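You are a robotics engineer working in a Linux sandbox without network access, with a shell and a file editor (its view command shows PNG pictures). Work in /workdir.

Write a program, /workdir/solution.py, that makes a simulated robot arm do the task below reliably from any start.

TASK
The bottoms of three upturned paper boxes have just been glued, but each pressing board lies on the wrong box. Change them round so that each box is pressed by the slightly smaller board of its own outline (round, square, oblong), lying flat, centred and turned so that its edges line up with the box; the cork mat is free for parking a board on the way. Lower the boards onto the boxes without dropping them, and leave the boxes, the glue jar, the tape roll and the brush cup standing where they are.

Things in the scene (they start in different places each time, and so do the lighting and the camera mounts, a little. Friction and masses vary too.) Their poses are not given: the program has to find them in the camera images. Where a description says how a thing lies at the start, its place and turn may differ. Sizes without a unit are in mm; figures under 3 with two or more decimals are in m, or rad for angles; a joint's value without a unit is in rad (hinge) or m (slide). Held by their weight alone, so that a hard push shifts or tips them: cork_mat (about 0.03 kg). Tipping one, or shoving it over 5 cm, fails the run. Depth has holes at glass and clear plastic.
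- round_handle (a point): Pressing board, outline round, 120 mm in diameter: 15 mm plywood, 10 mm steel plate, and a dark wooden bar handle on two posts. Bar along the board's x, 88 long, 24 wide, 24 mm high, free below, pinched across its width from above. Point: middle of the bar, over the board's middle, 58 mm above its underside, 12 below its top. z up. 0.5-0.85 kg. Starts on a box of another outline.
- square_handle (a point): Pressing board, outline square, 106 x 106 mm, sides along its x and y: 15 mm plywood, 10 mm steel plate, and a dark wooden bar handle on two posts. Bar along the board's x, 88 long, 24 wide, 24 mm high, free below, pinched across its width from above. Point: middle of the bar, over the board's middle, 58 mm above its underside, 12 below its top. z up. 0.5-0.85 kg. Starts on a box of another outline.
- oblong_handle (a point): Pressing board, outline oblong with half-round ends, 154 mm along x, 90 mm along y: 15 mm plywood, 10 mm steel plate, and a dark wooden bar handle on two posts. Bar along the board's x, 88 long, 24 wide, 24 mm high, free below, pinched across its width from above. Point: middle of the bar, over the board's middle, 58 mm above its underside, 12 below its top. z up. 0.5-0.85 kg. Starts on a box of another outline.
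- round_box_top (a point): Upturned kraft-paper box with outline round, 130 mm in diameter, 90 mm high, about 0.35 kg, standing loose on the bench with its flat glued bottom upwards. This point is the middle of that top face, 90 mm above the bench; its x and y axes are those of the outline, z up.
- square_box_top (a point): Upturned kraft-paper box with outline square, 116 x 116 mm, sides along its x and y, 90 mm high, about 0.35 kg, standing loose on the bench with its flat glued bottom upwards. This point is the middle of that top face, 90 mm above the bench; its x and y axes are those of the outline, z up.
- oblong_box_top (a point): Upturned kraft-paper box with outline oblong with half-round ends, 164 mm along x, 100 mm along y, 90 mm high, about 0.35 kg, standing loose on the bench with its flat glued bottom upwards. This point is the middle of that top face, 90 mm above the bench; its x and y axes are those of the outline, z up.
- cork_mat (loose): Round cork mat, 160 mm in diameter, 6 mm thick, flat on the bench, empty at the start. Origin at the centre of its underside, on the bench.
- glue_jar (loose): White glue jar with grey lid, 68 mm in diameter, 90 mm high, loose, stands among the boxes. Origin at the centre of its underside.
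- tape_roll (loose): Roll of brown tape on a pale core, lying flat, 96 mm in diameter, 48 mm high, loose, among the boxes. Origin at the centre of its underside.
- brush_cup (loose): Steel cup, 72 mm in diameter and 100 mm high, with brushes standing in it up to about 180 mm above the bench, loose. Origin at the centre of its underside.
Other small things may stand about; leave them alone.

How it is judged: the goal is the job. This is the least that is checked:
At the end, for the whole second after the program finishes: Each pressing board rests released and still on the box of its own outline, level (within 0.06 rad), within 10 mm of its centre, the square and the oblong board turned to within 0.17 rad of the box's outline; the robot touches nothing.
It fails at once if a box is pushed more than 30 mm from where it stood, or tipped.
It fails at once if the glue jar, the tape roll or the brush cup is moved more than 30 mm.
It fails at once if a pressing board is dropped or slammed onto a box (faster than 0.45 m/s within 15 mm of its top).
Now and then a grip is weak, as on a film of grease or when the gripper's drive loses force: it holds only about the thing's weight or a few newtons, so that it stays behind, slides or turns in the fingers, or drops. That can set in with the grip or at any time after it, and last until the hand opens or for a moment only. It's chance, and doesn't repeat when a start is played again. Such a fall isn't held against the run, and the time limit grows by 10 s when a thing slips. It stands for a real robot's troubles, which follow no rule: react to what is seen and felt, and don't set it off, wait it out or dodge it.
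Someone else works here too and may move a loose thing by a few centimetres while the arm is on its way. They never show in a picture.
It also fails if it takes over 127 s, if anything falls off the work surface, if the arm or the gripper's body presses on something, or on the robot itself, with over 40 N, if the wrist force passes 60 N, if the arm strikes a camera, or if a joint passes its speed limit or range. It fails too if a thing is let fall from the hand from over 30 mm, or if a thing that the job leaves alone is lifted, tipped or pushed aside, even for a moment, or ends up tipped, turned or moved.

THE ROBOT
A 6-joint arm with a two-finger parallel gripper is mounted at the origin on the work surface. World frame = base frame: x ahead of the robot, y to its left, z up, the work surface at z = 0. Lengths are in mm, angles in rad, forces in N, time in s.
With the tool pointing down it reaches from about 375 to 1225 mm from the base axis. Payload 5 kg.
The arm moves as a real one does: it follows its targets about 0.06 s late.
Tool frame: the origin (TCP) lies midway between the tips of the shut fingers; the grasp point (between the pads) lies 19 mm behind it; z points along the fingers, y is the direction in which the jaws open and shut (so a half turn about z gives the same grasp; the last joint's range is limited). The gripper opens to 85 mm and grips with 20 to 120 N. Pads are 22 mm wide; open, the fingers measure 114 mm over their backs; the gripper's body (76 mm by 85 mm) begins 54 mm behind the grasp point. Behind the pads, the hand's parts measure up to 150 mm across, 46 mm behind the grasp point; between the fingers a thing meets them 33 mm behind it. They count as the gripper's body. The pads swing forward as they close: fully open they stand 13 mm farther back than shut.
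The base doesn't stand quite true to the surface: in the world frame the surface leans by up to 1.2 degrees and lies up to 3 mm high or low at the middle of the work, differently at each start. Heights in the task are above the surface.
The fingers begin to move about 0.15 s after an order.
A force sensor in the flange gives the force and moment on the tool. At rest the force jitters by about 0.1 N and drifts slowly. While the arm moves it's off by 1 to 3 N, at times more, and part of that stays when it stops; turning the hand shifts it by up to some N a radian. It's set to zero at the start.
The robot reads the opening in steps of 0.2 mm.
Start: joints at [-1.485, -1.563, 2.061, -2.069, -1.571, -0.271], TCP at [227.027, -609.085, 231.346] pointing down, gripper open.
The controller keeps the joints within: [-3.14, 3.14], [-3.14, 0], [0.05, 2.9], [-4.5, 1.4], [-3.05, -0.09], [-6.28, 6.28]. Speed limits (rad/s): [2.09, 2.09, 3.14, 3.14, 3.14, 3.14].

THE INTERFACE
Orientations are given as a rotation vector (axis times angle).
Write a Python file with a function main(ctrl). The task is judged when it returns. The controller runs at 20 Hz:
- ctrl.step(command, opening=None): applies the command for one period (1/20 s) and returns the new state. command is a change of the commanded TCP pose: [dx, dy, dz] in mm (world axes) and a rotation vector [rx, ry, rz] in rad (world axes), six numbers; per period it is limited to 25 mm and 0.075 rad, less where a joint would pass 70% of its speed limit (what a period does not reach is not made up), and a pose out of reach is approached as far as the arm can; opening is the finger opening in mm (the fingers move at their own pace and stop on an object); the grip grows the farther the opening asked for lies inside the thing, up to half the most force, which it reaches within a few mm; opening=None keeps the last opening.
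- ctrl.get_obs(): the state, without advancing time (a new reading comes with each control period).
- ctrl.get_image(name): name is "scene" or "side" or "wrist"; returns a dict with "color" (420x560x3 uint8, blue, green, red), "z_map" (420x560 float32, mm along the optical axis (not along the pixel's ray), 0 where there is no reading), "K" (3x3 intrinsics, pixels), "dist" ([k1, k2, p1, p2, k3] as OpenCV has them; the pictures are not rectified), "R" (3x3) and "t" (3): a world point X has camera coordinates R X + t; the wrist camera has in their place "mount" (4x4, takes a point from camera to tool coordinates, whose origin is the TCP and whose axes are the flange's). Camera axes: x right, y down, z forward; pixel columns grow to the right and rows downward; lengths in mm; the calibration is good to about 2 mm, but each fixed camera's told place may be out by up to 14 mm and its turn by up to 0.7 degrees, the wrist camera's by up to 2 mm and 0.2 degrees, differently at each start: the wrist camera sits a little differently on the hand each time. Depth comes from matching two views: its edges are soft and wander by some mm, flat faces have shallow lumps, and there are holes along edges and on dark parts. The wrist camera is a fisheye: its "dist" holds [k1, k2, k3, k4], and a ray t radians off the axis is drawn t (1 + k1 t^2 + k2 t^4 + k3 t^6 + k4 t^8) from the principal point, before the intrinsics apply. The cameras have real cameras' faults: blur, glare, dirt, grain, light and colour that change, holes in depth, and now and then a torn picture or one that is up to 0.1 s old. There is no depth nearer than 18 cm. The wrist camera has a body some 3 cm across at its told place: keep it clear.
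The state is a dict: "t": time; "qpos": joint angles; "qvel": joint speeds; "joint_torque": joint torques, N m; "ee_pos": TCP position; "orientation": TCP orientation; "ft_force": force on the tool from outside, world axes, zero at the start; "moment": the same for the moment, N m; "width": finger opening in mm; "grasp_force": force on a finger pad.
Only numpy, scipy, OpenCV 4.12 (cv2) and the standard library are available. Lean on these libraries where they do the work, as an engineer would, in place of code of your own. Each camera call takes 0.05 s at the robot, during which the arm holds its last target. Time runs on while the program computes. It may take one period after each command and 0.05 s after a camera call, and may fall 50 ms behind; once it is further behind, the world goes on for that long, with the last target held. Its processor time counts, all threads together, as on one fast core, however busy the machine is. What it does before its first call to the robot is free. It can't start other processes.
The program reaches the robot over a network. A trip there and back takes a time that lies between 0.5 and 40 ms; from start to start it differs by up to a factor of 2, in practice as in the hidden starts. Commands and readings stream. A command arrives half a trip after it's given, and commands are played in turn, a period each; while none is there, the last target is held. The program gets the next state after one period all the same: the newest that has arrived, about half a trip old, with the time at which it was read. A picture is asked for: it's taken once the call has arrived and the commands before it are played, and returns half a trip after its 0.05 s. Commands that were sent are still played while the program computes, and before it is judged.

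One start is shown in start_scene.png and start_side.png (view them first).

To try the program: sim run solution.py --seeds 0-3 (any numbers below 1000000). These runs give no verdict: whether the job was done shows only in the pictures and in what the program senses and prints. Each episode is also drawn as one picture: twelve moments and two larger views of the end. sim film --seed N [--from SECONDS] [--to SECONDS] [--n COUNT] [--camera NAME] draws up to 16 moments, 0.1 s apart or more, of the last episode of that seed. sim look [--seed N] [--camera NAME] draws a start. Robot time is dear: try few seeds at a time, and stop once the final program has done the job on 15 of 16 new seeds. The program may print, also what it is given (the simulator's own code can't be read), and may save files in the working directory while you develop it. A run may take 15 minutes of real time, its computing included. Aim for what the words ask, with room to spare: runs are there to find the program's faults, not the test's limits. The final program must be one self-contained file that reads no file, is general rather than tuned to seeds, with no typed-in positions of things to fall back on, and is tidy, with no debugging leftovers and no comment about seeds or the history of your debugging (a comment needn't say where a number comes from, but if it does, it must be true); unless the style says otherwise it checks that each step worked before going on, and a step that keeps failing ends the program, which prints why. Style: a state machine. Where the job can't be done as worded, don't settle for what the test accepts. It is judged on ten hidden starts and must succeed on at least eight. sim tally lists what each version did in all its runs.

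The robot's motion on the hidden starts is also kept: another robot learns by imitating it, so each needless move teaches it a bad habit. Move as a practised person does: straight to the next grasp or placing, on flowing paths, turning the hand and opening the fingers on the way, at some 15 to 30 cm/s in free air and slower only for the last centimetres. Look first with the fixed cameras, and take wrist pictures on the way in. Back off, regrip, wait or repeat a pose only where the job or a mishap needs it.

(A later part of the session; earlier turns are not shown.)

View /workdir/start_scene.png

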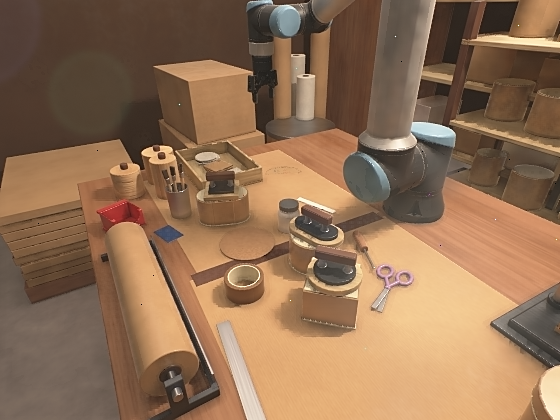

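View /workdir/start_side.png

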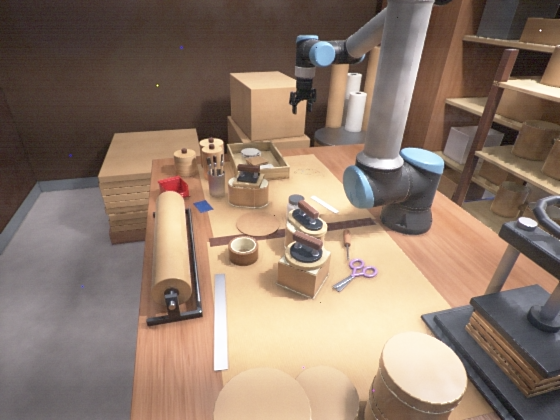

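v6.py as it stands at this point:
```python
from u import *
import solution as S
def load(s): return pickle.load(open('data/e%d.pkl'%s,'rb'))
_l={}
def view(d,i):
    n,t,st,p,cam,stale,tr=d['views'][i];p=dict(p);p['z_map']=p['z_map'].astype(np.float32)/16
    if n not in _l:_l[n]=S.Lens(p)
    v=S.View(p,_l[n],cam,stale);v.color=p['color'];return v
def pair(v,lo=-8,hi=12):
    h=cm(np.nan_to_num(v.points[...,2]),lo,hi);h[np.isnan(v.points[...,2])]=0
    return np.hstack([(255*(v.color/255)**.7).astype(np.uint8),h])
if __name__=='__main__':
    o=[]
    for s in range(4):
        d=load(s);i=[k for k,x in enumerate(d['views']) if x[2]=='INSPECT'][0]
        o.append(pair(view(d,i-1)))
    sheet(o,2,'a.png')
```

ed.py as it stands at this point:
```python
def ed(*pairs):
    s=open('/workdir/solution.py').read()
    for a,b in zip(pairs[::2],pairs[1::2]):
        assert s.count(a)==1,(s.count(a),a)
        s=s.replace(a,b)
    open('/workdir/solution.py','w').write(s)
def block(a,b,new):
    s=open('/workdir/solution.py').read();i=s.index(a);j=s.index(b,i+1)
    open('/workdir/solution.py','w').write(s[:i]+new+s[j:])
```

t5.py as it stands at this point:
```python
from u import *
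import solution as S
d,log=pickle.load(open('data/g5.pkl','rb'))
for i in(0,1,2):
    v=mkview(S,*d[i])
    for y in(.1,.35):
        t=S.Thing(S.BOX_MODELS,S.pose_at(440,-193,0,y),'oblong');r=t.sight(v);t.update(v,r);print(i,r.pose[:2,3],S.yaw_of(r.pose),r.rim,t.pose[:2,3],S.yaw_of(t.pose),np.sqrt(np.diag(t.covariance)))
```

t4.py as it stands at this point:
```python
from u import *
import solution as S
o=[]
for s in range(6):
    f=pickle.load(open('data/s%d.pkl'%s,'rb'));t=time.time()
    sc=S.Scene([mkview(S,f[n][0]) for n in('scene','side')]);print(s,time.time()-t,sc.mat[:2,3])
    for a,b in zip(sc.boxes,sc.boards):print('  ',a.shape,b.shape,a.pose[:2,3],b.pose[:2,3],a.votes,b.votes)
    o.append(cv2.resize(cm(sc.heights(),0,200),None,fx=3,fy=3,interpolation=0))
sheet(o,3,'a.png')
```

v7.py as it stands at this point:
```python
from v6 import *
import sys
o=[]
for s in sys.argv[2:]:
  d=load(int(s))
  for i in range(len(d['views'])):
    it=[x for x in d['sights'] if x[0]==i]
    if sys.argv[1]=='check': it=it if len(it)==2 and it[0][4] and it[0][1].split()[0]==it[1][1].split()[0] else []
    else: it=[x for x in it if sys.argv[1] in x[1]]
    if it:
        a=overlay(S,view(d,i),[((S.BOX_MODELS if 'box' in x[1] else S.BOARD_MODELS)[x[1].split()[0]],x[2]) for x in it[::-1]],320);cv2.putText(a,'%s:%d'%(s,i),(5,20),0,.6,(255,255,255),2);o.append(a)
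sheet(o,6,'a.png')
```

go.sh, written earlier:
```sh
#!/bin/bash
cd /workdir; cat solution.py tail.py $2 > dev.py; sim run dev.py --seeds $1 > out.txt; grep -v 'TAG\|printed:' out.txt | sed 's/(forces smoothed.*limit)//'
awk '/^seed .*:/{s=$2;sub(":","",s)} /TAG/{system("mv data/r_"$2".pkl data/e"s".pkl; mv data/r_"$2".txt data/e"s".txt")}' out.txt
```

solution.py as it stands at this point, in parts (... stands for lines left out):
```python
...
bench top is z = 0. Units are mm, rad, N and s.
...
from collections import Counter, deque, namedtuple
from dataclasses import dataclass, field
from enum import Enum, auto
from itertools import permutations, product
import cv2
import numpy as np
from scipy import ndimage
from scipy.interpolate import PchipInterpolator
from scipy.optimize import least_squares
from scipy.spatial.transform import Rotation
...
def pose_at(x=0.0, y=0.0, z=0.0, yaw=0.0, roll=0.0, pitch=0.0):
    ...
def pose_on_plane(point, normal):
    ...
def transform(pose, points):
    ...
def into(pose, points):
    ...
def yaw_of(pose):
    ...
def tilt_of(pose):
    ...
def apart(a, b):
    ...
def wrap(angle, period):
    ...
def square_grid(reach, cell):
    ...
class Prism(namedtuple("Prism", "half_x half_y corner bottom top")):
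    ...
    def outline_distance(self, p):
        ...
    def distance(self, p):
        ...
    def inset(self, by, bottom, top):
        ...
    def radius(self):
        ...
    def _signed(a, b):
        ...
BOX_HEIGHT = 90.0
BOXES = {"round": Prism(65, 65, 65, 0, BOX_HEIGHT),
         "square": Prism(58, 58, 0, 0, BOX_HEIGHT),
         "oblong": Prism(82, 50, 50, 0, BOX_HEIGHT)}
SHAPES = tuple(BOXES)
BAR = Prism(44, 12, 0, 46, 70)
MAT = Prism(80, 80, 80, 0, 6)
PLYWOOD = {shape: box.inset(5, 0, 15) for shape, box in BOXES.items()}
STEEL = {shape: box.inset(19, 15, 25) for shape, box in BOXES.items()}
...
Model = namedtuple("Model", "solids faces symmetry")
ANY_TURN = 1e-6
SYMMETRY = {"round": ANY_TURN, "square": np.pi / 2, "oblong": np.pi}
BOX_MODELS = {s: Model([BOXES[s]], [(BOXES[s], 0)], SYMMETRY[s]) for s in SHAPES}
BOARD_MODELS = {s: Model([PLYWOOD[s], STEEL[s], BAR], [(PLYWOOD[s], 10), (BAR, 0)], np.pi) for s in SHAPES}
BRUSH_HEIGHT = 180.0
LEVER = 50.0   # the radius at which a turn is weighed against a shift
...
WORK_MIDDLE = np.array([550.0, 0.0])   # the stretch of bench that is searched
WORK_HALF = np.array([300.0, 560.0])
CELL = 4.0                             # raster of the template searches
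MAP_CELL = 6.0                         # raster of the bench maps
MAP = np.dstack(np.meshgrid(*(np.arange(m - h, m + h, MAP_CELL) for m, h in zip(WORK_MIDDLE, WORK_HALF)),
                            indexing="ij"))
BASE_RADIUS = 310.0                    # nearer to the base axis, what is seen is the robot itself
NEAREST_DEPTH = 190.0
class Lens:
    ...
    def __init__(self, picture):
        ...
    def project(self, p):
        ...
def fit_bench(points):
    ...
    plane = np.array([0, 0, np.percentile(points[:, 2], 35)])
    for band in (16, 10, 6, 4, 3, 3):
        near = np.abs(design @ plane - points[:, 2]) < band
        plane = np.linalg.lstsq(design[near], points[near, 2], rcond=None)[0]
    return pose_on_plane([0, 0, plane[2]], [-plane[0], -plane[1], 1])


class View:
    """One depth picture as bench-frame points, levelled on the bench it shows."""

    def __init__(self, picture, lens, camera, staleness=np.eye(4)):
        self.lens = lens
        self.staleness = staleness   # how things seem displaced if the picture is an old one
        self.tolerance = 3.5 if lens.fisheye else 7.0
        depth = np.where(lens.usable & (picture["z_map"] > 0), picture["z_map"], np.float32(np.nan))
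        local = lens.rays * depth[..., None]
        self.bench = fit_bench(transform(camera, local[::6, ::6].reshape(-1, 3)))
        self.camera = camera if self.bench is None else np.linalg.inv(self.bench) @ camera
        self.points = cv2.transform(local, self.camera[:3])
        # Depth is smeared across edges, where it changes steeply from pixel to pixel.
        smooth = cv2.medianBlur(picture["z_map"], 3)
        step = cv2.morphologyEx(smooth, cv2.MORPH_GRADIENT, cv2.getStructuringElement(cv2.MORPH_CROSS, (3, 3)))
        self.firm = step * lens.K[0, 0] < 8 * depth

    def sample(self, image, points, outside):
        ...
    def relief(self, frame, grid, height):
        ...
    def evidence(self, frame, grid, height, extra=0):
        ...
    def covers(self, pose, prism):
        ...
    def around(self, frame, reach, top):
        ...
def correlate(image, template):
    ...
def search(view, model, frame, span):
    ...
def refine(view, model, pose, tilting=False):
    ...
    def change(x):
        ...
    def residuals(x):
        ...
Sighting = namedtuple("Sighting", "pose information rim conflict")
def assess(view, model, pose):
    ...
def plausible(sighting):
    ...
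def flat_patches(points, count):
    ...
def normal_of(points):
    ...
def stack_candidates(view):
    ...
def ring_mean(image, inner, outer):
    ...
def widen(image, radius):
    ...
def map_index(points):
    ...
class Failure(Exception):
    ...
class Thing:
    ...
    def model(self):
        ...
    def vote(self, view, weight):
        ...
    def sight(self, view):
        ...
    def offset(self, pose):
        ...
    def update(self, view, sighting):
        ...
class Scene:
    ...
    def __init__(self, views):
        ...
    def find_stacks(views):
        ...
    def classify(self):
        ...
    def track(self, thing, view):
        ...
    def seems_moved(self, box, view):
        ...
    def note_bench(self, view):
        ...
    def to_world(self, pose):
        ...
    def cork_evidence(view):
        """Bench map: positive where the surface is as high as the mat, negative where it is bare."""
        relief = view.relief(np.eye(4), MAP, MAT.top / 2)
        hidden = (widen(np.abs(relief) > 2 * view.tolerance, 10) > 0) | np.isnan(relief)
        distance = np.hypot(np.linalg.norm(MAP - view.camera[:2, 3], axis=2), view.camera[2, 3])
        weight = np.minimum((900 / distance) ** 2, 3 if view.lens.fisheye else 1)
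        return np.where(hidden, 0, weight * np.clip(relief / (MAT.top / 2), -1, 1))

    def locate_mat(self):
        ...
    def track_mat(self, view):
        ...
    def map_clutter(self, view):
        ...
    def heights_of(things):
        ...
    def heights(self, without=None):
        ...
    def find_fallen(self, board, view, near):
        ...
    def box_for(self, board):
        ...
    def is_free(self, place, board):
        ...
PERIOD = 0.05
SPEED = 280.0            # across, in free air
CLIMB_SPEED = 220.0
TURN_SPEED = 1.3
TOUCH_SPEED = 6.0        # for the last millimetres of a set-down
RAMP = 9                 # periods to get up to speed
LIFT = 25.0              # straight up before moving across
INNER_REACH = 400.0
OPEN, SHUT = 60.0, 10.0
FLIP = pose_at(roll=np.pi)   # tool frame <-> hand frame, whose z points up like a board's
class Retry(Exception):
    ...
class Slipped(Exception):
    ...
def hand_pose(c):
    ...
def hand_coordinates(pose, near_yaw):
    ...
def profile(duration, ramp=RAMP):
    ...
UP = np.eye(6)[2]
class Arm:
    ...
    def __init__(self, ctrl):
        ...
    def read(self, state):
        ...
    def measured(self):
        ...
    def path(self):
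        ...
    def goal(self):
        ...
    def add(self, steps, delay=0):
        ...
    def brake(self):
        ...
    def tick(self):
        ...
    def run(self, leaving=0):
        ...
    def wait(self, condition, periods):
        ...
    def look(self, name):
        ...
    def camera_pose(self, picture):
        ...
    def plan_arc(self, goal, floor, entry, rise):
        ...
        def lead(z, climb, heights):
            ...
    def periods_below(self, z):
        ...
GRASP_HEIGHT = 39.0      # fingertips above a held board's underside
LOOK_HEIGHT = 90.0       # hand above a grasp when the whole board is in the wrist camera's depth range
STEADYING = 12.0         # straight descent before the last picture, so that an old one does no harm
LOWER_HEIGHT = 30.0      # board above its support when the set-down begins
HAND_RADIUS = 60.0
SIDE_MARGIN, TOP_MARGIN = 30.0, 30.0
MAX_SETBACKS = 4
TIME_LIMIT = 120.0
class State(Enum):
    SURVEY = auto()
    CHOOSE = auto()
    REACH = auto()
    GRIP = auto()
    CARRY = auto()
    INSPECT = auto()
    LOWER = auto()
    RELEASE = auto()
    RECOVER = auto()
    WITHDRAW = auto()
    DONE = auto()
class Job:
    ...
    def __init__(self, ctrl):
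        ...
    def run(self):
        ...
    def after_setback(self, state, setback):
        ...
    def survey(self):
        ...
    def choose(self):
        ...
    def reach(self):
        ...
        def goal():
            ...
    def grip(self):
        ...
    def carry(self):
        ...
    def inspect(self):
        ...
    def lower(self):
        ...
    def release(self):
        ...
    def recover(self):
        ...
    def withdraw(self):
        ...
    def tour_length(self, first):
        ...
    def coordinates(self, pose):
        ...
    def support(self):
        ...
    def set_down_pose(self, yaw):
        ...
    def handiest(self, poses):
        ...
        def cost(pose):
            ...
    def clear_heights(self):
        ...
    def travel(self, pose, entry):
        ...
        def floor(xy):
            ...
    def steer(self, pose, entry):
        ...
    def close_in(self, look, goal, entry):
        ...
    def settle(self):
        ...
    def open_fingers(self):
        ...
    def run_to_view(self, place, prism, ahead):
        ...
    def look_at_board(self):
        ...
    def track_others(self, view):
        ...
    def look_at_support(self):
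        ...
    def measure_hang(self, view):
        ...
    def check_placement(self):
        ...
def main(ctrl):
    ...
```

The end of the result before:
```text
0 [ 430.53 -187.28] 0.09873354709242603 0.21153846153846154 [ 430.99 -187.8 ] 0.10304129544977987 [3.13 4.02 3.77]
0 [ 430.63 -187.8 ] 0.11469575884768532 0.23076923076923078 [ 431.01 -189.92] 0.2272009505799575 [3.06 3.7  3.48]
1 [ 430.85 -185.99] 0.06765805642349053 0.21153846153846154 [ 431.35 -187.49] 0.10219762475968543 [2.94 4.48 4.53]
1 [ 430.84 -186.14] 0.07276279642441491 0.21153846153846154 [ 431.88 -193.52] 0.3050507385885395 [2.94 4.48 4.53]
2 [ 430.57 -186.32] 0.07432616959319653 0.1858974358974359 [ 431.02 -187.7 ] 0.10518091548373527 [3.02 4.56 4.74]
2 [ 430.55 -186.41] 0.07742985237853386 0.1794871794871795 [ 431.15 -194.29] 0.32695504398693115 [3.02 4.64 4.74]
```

```bash
cd /workdir; cat > t6.py <<'E'
from v6 import *
d,log=pickle.load(open('data/g5.pkl','rb'));o=[];e=load(1)
for v,p in[(mkview(S,*d[0]),S.pose_at(431.4,-191.4,0,.22)),(mkview(S,*d[2]),S.pose_at(431.4,-191.4,0,.22)),(view(e,12),S.pose_at(567,-201,0,.8)),(view(e,23),S.pose_at(567,-201,0,.8))]:
    Q,f=v.around(p,100,90);a=np.zeros((500,500,3),np.uint8)
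    for q,k in zip(Q,f):
        c=(60,60,60) if q[2]<8 else (120,80,0) if q[2]>93.5 else ((0,255,0) if q[2]>86 else (0,255,255)) if k else (0,0,255)
        cv2.circle(a,(int(250-2.5*q[1]),int(250-2.5*q[0])),1,c,-1)
    for q in outline(S.BOXES['oblong']):cv2.circle(a,(int(250-2.5*q[1]),int(250-2.5*q[0])),1,(255,255,255),-1)
    o.append(a)
sheet(o,4,'a.png')
E
python3 t6.py
```

View /workdir/a.png

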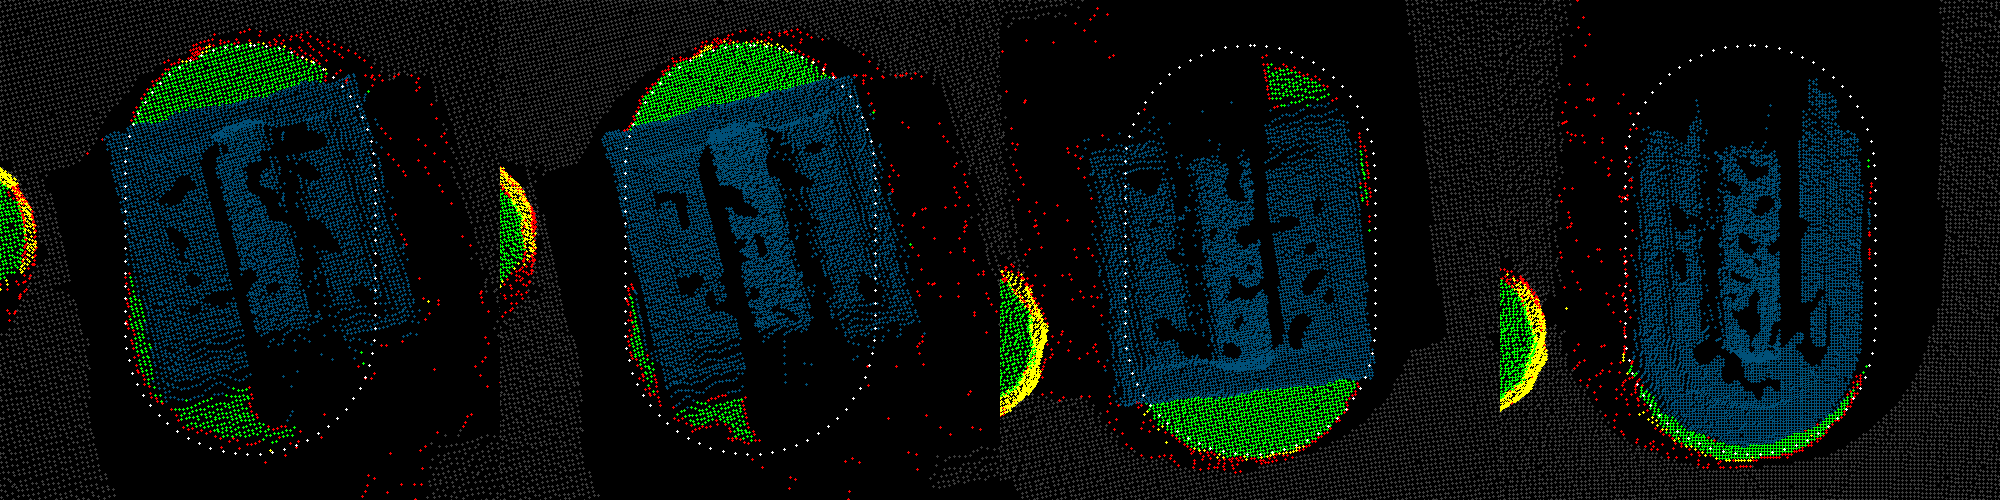

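```bash
cd /workdir; python3 - <<'E'
from ed import *
ed('''class View:
''','''def fill_shadows(depth, widest=24):
    """Stereo depth has a hole in the background to the left of each near edge: fill it from the left."""
    columns = np.arange(depth.shape[1], dtype=np.int16)
    left = np.maximum.accumulate(np.where(depth > 0, columns, 0), axis=1)
    right = np.minimum.accumulate(np.where(depth > 0, columns, columns[-1])[:, ::-1], axis=1)[:, ::-1]
    far, near = np.take_along_axis(depth, left, 1), np.take_along_axis(depth, right, 1)
    return np.where((right - left <= widest) & (near > 0) & (far > near + 30), far, depth)


class View:
''','''        depth = np.where(lens.usable & (picture["z_map"] > 0), picture["z_map"], np.float32(np.nan))
''','''        depth = fill_shadows(picture["z_map"]) if lens.fisheye else picture["z_map"]
        depth = np.where(lens.usable & (depth > 0), depth, np.float32(np.nan))
''','< 8 * depth','< 8 * picture["z_map"]',
'''        hidden = (widen(np.abs(relief) > 2 * view.tolerance, 10) > 0) | np.isnan(relief)
''','''        firm = view.sample(view.firm.astype(np.uint8), np.dstack([MAP, np.zeros(MAP.shape[:2])]), 0)
        hidden = (widen(np.abs(relief) > 2 * view.tolerance, 10) > 0) | np.isnan(relief) | (firm == 0)
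''')
E
python3 t5.py; python3 t4.py | grep -v '^ '
cat > t7.py <<'E'
from v6 import *
import sys
for s in sys.argv[1:]:
  d=load(int(s))
  for name in('oblong box','square box','round box'):
    for i,n,p,prior,_ in d['sights']:
        if n==name and d['views'][i][0]=='wrist':
            t0=time.time();v=view(d,i);t=S.Thing(S.BOX_MODELS,prior,n.split()[0]);r=t.sight(v)
            print(s,i,n,d['views'][i][2],'old',np.r_[p[:2,3],S.yaw_of(p)],'new',np.r_[r.pose[:2,3],S.yaw_of(r.pose)],'%.2f %d  %.3f'%(r.rim,r.conflict,time.time()-t0))
E
OMP_NUM_THREADS=1 python3 t7.py 1 3
```

```text
0 [ 433.55 -192.84] 0.2590371784769977 0.2948717948717949 [ 434.17 -193.07] 0.20692405108412493 [2.96 3.18 2.9 ]
0 [ 433.48 -192.91] 0.25454625128444497 0.30128205128205127 [ 433.49 -192.85] 0.28542050321018786 [2.94 3.2  2.93]
1 [ 433.13 -192.6 ] 0.26410469391015073 0.3076923076923077 [ 433.66 -192.69] 0.2115719379664258 [2.73 3.04 2.87]
1 [ 433.15 -192.64] 0.25934116451729117 0.2948717948717949 [ 433.19 -192.67] 0.28837723154273487 [2.74 3.09 2.91]
2 [ 434.09 -192.57] 0.2141092849721392 0.26282051282051283 [ 434.61 -192.55] 0.1736151950234419 [2.82 3.1  3.  ]
2 [ 433.58 -192.35] 0.22665334485597508 0.27564102564102566 [ 433.42 -192.23] 0.2680397793404559 [2.82 3.03 2.98]
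0 0.6327686309814453 [490. 136.]
1 0.5820693969726562 [610. 364.]
2 0.5612144470214844 [ 436. -200.]
3 0.5957415103912354 [ 484. -302.]
4 0.5965330600738525 [ 568. -200.]
5 0.593435525894165 [484.  82.]
1 12 oblong box REACH old [ 567.9  -203.04    0.67] new [ 563.26 -200.02    0.83] 0.28 3  0.052
1 17 oblong box CARRY old [ 566.24 -203.49    0.79] new [ 564.56 -202.24    0.77] 0.90 0  0.034
1 18 oblong box CARRY old [ 566.84 -202.37    0.71] new [ 565.12 -200.54    0.79] 0.09 0  0.028
1 19 oblong box WITHDRAW old [ 567.42 -202.57    0.71] new [ 565.26 -200.35    0.79] 0.13 0  0.029
1 20 oblong box REACH old [ 566.82 -202.01    0.73] new [ 565.23 -200.49    0.79] 0.12 0  0.030
1 22 oblong box CARRY old [ 563.16 -198.72    0.88] new [ 565.27 -200.72    0.79] 0.06 0  0.028
1 23 oblong box WITHDRAW old [ 569.71 -206.17    0.57] new [ 564.97 -200.52    0.78] 0.07 0  0.029
1 24 oblong box REACH old [ 566.5  -201.75    0.75] new [ 565.33 -200.68    0.79] 0.08 0  0.028
1 26 oblong box CARRY old [ 566.54 -202.      0.73] new [ 568.67 -204.72    0.62] 0.05 0  0.028
1 27 oblong box WITHDRAW old [ 568.77 -204.52    0.64] new [ 565.24 -200.67    0.78] 0.08 0  0.029
1 28 oblong box REACH old [ 567.29 -202.21    0.73] new [ 565.66 -200.69    0.78] 0.06 0  0.028
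1 30 oblong box CARRY old [ 566.6  -202.36    0.72] new [ 565.29 -201.05    0.78] 0.06 0  0.028
1 31 oblong box WITHDRAW old [ 567.   -202.55    0.74] new [ 565.29 -200.87    0.79] 0.08 0  0.029
1 6 square box REACH old [512.78 105.4   -0.27] new [504.74 107.64  -0.34] 0.23 0  0.022
1 7 square box REACH old [508.36 107.28  -0.33] new [505.78 107.98  -0.34] 0.28 1  0.024
1 14 square box CARRY old [509.22 107.38  -0.33] new [504.9  108.86  -0.33] 0.26 0  0.021
1 15 square box REACH old [509.91 108.32  -0.33] new [508.32 108.73  -0.33] 0.17 0  0.023
1 4 round box REACH old [ 416.47 -308.04    0.38] new [ 412.74 -308.32    0.42] 0.29 0  0.015
1 8 round box CARRY old [ 416.76 -309.76    0.3 ] new [ 413.44 -308.16    0.42] 0.85 1  0.017
1 9 round box CARRY old [ 414.14 -307.2    -0.11] new [ 414.09 -307.16    0.42] 0.22 0  0.016
1 10 round box REACH old [ 415.79 -307.75    0.39] new [ 414.86 -307.12    0.42] 0.14 0  0.017
1 11 round box REACH old [ 416.53 -307.68    0.5 ] new [ 414.74 -307.33    0.42] 0.08 0  0.015
1 12 round box REACH old [ 412.95 -311.59    0.27] new [ 412.04 -309.4     0.42] 0.00 2  0.014
1 20 round box REACH old [ 412.24 -310.76    0.3 ] new [ 411.61 -309.36    0.42] 0.01 0  0.013
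1 24 round box REACH old [ 412.74 -310.98    0.66] new [ 411.4  -309.01    0.42] 0.04 0  0.016
1 28 round box REACH old [ 412.69 -311.33    0.37] new [ 411.48 -309.47    0.42] 0.04 0  0.015
3 13 oblong box REACH old [512.54 386.14   1.14] new [508.01 385.95   1.28] 0.26 6  0.030
3 19 oblong box CARRY old [507.76 387.58   1.32] new [511.19 386.4    1.2 ] 0.08 0  0.027
3 20 oblong box WITHDRAW old [510.98 387.23   1.19] new [509.1  387.83   1.24] 0.07 0  0.027
3 8 square box REACH old [426.24 139.05   0.03] new [422.43 138.48   0.02] 0.25 1  0.020
3 12 square box REACH old [422.6  135.1    0.04] new [422.66 136.19   0.04] 0.45 4  0.020
3 13 square box REACH old [420.57 137.75   0.04] new [420.53 137.97   0.04] 0.53 0  0.020
3 14 square box CARRY old [427.   138.16   0.03] new [421.15 139.     0.02] 0.60 1  0.022
3 15 square box CARRY old [426.57 139.58   0.03] new [421.21 139.41   0.03] 0.27 0  0.020
3 16 square box REACH old [426.85 138.81   0.03] new [422.45 138.68   0.03] 0.12 0  0.021
3 4 round box REACH old [ 620.15 -156.2    -0.51] new [ 614.17 -158.5    -0.12] 0.33 3  0.013
3 7 round box REACH old [ 615.37 -160.13   -0.14] new [ 614.84 -160.23   -0.12] 0.77 6  0.013
3 8 round box REACH old [ 614.86 -158.7    -0.17] new [ 614.63 -158.77   -0.12] 0.49 3  0.012
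3 9 round box CARRY old [ 618.66 -156.78   -0.  ] new [ 614.58 -157.85   -0.12] 0.83 0  0.015
3 10 round box CARRY old [ 615.67 -156.28   -0.07] new [ 615.68 -156.28   -0.12] 0.16 0  0.014
3 11 round box REACH old [ 616.34 -156.1    -0.15] new [ 614.82 -156.84   -0.12] 0.07 0  0.015
```

```bash
cd /workdir; grep -c fill_shadows solution.py; ./go.sh 10-17 | grep -v drawn; grep -B1 'MOVED\|seems\|fallen' data/e1[0-7].txt; grep -h touch data/e1[0-7].txt
```

```text
2
seed 10: ran (32.1 s, 0.85 s of it while the program computed)
  peaks : {'wrist_N': 10.24, 'joint_speed': 0.3}
    16.8 s: the oblong board lies 1.2 mm and 0.00 rad off its box
    23.3 s: the round board lies 1.7 mm and 0.00 rad off its box
    30.4 s: the square board lies 0.7 mm and 0.01 rad off its box
    Done: each board lies on its own box.
seed 11: ran (31.67 s, 1.05 s of it while the program computed)
  peaks : {'wrist_N': 12.56, 'joint_speed': 0.52}
    16.2 s: the square board lies 0.5 mm and 0.00 rad off its box
    22.7 s: the oblong board lies 1.0 mm and 0.00 rad off its box
    30.0 s: the round board lies 0.8 mm and 0.00 rad off its box
    Done: each board lies on its own box.
seed 12: ran (34.96 s, 0.99 s of it while the program computed)
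  peaks : {'wrist_N': 12.46, 'joint_speed': 0.51}
    17.9 s: the square board lies 0.1 mm and 0.00 rad off its box
    25.3 s: the oblong board lies 0.7 mm and 0.00 rad off its box
    33.3 s: the round board lies 0.6 mm and 0.00 rad off its box
    Done: each board lies on its own box.
seed 13: ran (34.03 s, 1.07 s of it while the program computed)
  peaks : {'wrist_N': 11.45, 'joint_speed': 0.55}
    17.0 s: the square board lies 1.3 mm and 0.00 rad off its box
    23.9 s: the oblong board lies 2.2 mm and 0.01 rad off its box
    32.3 s: the round board lies 0.1 mm and 0.00 rad off its box
    Done: each board lies on its own box.
seed 14: ran (33.49 s, 0.92 s of it while the program computed)
  peaks : {'wrist_N': 12.3, 'joint_speed': 0.31}
    16.9 s: the round board lies 1.0 mm and 0.00 rad off its box
    23.5 s: the square board lies 0.3 mm and 0.01 rad off its box
    31.7 s: the oblong board lies 0.3 mm and 0.01 rad off its box
    Done: each board lies on its own box.
seed 15: ran (33.01 s, 1.03 s of it while the program computed)
  peaks : {'wrist_N': 11.79, 'joint_speed': 0.29}
    17.4 s: the square board lies 2.0 mm and 0.00 rad off its box
    23.8 s: the oblong board lies 0.9 mm and 0.00 rad off its box
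    31.3 s: the round board lies 1.4 mm and 0.00 rad off its box
    Done: each board lies on its own box.
seed 16: ran (33.16 s, 0.99 s of it while the program computed)
  peaks : {'wrist_N': 12.02, 'joint_speed': 0.32}
    16.1 s: the oblong board lies 0.4 mm and 0.00 rad off its box
    23.6 s: the round board lies 0.3 mm and 0.00 rad off its box
    31.4 s: the square board lies 1.3 mm and 0.01 rad off its box
    Done: each board lies on its own box.
seed 17: ran (33.3 s, 0.95 s of it while the program computed)
  peaks : {'wrist_N': 12.64, 'joint_speed': 0.28}
    17.4 s: the oblong board lies 0.2 mm and 0.00 rad off its box
    24.4 s: the round board lies 1.3 mm and 0.00 rad off its box
    31.6 s: the square board lies 0.4 mm and 0.00 rad off its box
    Done: each board lies on its own box.
8 run
data/e10.txt-14.07    sight oblong box [ 503.91 -224.4     0.      0.3 ] off [-0.96  9.19  0.75] rim 0.45 conf 36
data/e10.txt:14.07    seems False [ 501.8  -226.46    0.      0.37]
--
data/e11.txt-20.09    sight oblong box [ 655.12 -116.38    0.     -0.93] off [ 2.03 -5.71 -2.07] rim 0.44 conf 51
data/e11.txt:20.09    seems False [ 655.45 -115.63    0.     -0.9 ]
--
data/e12.txt-30.23    sight round box [545.11 198.06   0.    -0.  ] off [-1.09  1.34 -0.  ] rim 0.45 conf 16
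data/e12.txt:30.23    seems False [545.23 198.58   0.     0.  ]
--
data/e13.txt-21.39    sight oblong box [487.63 195.14   0.     1.43] off [-5.51  5.35  0.98] rim 0.47 conf 28
data/e13.txt:21.39    seems False [487.66 195.12   0.     1.43]
--
data/e14.txt-20.80    sight square box [534.27 157.78   0.     0.08] off [-0.08 10.41 -0.86] rim 0.47 conf 31
data/e14.txt:20.80    seems False [533.79 157.47   0.     0.09]
--
data/e15.txt-2.08    sight round board [ 463.76 -330.87   90.     -0.87] off [  5.76 -10.16  26.44] rim 0.54 conf 10
data/e15.txt:2.08       -> MOVED [ 463.76 -330.87   90.     -0.87] [8.47 8.96 4.72]
--
data/e15.txt-21.08    sight oblong box [569.97  90.23   0.     1.52] off [-8.22  6.   -0.76] rim 0.41 conf 20
data/e15.txt:21.08    seems False [570.22  90.45   0.     1.49]
8.91    touch gap 1.2 hang 39.0 [-4.61 -4.46  1.54  6.16  6.11  5.7 ]
15.86    touch gap 0.1 hang 39.0 [-6.27 -6.4  -0.1   3.86  3.12  2.64]
22.35    touch gap 0.3 hang 39.0 [-5.81 -5.84 -1.76  2.12  2.04  1.32]
29.43    touch gap 0.8 hang 39.0 [-5.55 -5.37  0.3   4.13  4.29  3.77]
8.44    touch gap -0.3 hang 39.0 [-5.77 -5.69  1.81 11.09 12.37  6.07]
15.26    touch gap 1.1 hang 39.0 [-5.62 -5.72  0.09  4.86  5.18  4.68]
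21.73    touch gap 0.9 hang 39.0 [-7.19 -6.87 -2.05  1.1   1.82  1.19]
28.97    touch gap 0.6 hang 39.0 [-5.63 -3.75  0.72  6.16  6.75  2.37]
7.69    touch gap 2.2 hang 39.0 [-4.95 -4.99  2.7   8.7   8.89  4.43]
16.99    touch gap 0.4 hang 39.0 [-7.03 -5.43 -1.05  3.31  3.49  3.06]
24.32    touch gap -0.0 hang 39.0 [-7.79 -7.66 -3.44  1.08  0.4   1.33]
32.27    touch gap -1.6 hang 46.1 [-5.05 -2.32  0.38  2.89  3.87  3.44]
9.13    touch gap 1.8 hang 39.0 [-5.96 -4.28  2.08  7.05  7.67  3.65]
16.09    touch gap 0.5 hang 39.0 [-5.03 -5.11  0.22  4.78  5.34  4.29]
22.94    touch gap 1.6 hang 39.0 [-6.81 -6.65 -2.3   3.21  1.22  2.39]
31.32    touch gap 0.0 hang 39.0 [-5.91 -4.37  2.16  6.88  7.42  3.11]
9.57    touch gap 1.9 hang 39.0 [-6.86 -7.06  2.31  5.59  5.89  1.43]
15.92    touch gap -0.2 hang 39.0 [-5.27 -3.13  2.45  7.25  7.58  3.26]
22.49    touch gap 0.6 hang 39.0 [-7.48 -7.4  -2.27  2.81  2.74  2.28]
30.73    touch gap -1.4 hang 39.0 [-6.74 -6.86 -3.29  3.51  3.65  2.94]
9.21    touch gap -1.2 hang 39.0 [-4.7  -3.42  3.56  7.26  6.48  5.91]
16.52    touch gap 1.0 hang 39.0 [-6.14 -6.33 -1.19  3.74  2.94  2.29]
22.82    touch gap 0.4 hang 39.0 [-5.13 -5.33  0.16  3.59  3.16  2.55]
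30.36    touch gap 0.6 hang 39.0 [-4.36 -2.23  2.29  5.96  5.09  4.72]
7.74    touch gap 2.1 hang 39.0 [-6.76 -5.53  0.84  5.65  6.14  2.21]
15.19    touch gap 0.3 hang 39.0 [-4.68 -4.66  1.21  6.16  6.8   5.86]
22.57    touch gap 0.7 hang 39.0 [-6.49 -6.97  0.13  3.84  4.24  3.65]
30.41    touch gap -1.0 hang 39.0 [-6.78 -3.11  1.9   6.43  6.67  3.13]
7.17    touch gap 1.0 hang 39.0 [-7.58 -7.88  1.74  4.49  3.84  3.11]
16.47    touch gap 0.0 hang 39.0 [-4.47 -4.79  2.82  6.91  6.61  6.06]
23.46    touch gap 0.4 hang 39.0 [-4.34 -4.66 -0.81  2.69  2.18  1.8 ]
30.58    touch gap -0.5 hang 39.0 [-7.07 -6.94 -1.45  4.4   4.16  3.52]
```

```bash
cd /workdir; cat > t8.py <<'E'
from v6 import *
import sys
for s in sys.argv[1:]:
    L=load(int(s))['log'];g=np.array([l[3]['grasp_force'] for l in L]);st=np.array([l[0] for l in L])
    bad=np.isin(st,['CARRY','LOWER','INSPECT'])&(g<56)
    for i in np.flatnonzero(np.convolve(bad,np.ones(9),'same')>0)[:70]:
        o=L[i][3];print(s,st[i],'%.2f'%o['t'],o['ee_pos'],o['ft_force'],o['moment'],'w %.1f g %.1f'%(o['width'],g[i]))
E
python3 t8.py 0 1 2 3 4 5 10 11 12 13 14 15 16 17; python3 v7.py check 10 11 12 13 14 15 16 17; cp $(ls -t pics/film_*_12.png|head -1) b.png
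cat > v8.py <<'E'
from v6 import *
import sys
o=[]
for s in sys.argv[1:]:
    L=load(int(s))['log'];t=np.array([l[3]['t'] for l in L]);p=np.array([l[3]['ee_pos'] for l in L]);v=np.r_[0,np.linalg.norm(np.diff(p,axis=0),axis=1)/np.maximum(np.diff(t),1e-3)]
    a=np.full((400,1800,3),255,np.uint8);k=1780/t[-1]
    for y in(100,200,300):cv2.line(a,(0,390-y),(1800,390-y),(200,200,200))
    for y,c in((v,(0,0,255)),(p[:,2],(255,0,0)),([l[3]['width'] for l in L],(0,150,0))):cv2.polylines(a,[np.c_[t*k,390-np.array(y)].astype(np.int32)],False,c,1,cv2.LINE_AA)
    o.append(a)
sheet(o,1,'c.png')
E
python3 v8.py 12 15
```

View /workdir/a.png

View /workdir/b.png

View /workdir/c.png

```text
12 CARRY 30.38 [553.26 171.74 194.03] [-0.7  -2.06 -4.63] [-0.08 -0.06  0.01] w 23.0 g 59.6
12 CARRY 30.43 [549.72 181.31 193.67] [-1.08  0.15 -5.14] [ 0.23  0.09 -0.01] w 23.0 g 59.6
12 CARRY 30.48 [546.98 188.9  192.54] [-1.33  2.06 -4.24] [0.3 0.1 0. ] w 23.0 g 59.6
12 CARRY 30.52 [545.22 193.95 190.05] [-1.43  1.46 -3.89] [ 0.28  0.05 -0.  ] w 23.0 g 59.6
12 CARRY 30.57 [544.37 196.71 185.72] [-1.19  0.14 -3.25] [ 0.21 -0.01 -0.01] w 23.0 g 54.7
12 CARRY 30.62 [543.85 197.91 179.23] [-1.26 -0.51 -3.95] [0.03 0.02 0.01] w 22.7 g 65.7
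12 LOWER 30.77 [542.81 197.97 162.44] [-0.97  0.17 -7.66] [-0.02  0.11  0.02] w 22.7 g 65.5
12 LOWER 30.82 [543.42 198.02 161.16] [-0.04  1.33 -2.97] [-0.02 -0.13  0.01] w 22.7 g 65.7
12 LOWER 30.87 [543.75 198.06 157.42] [ 0.77  1.35 -6.17] [-0.01 -0.07  0.03] w 22.7 g 65.7
```

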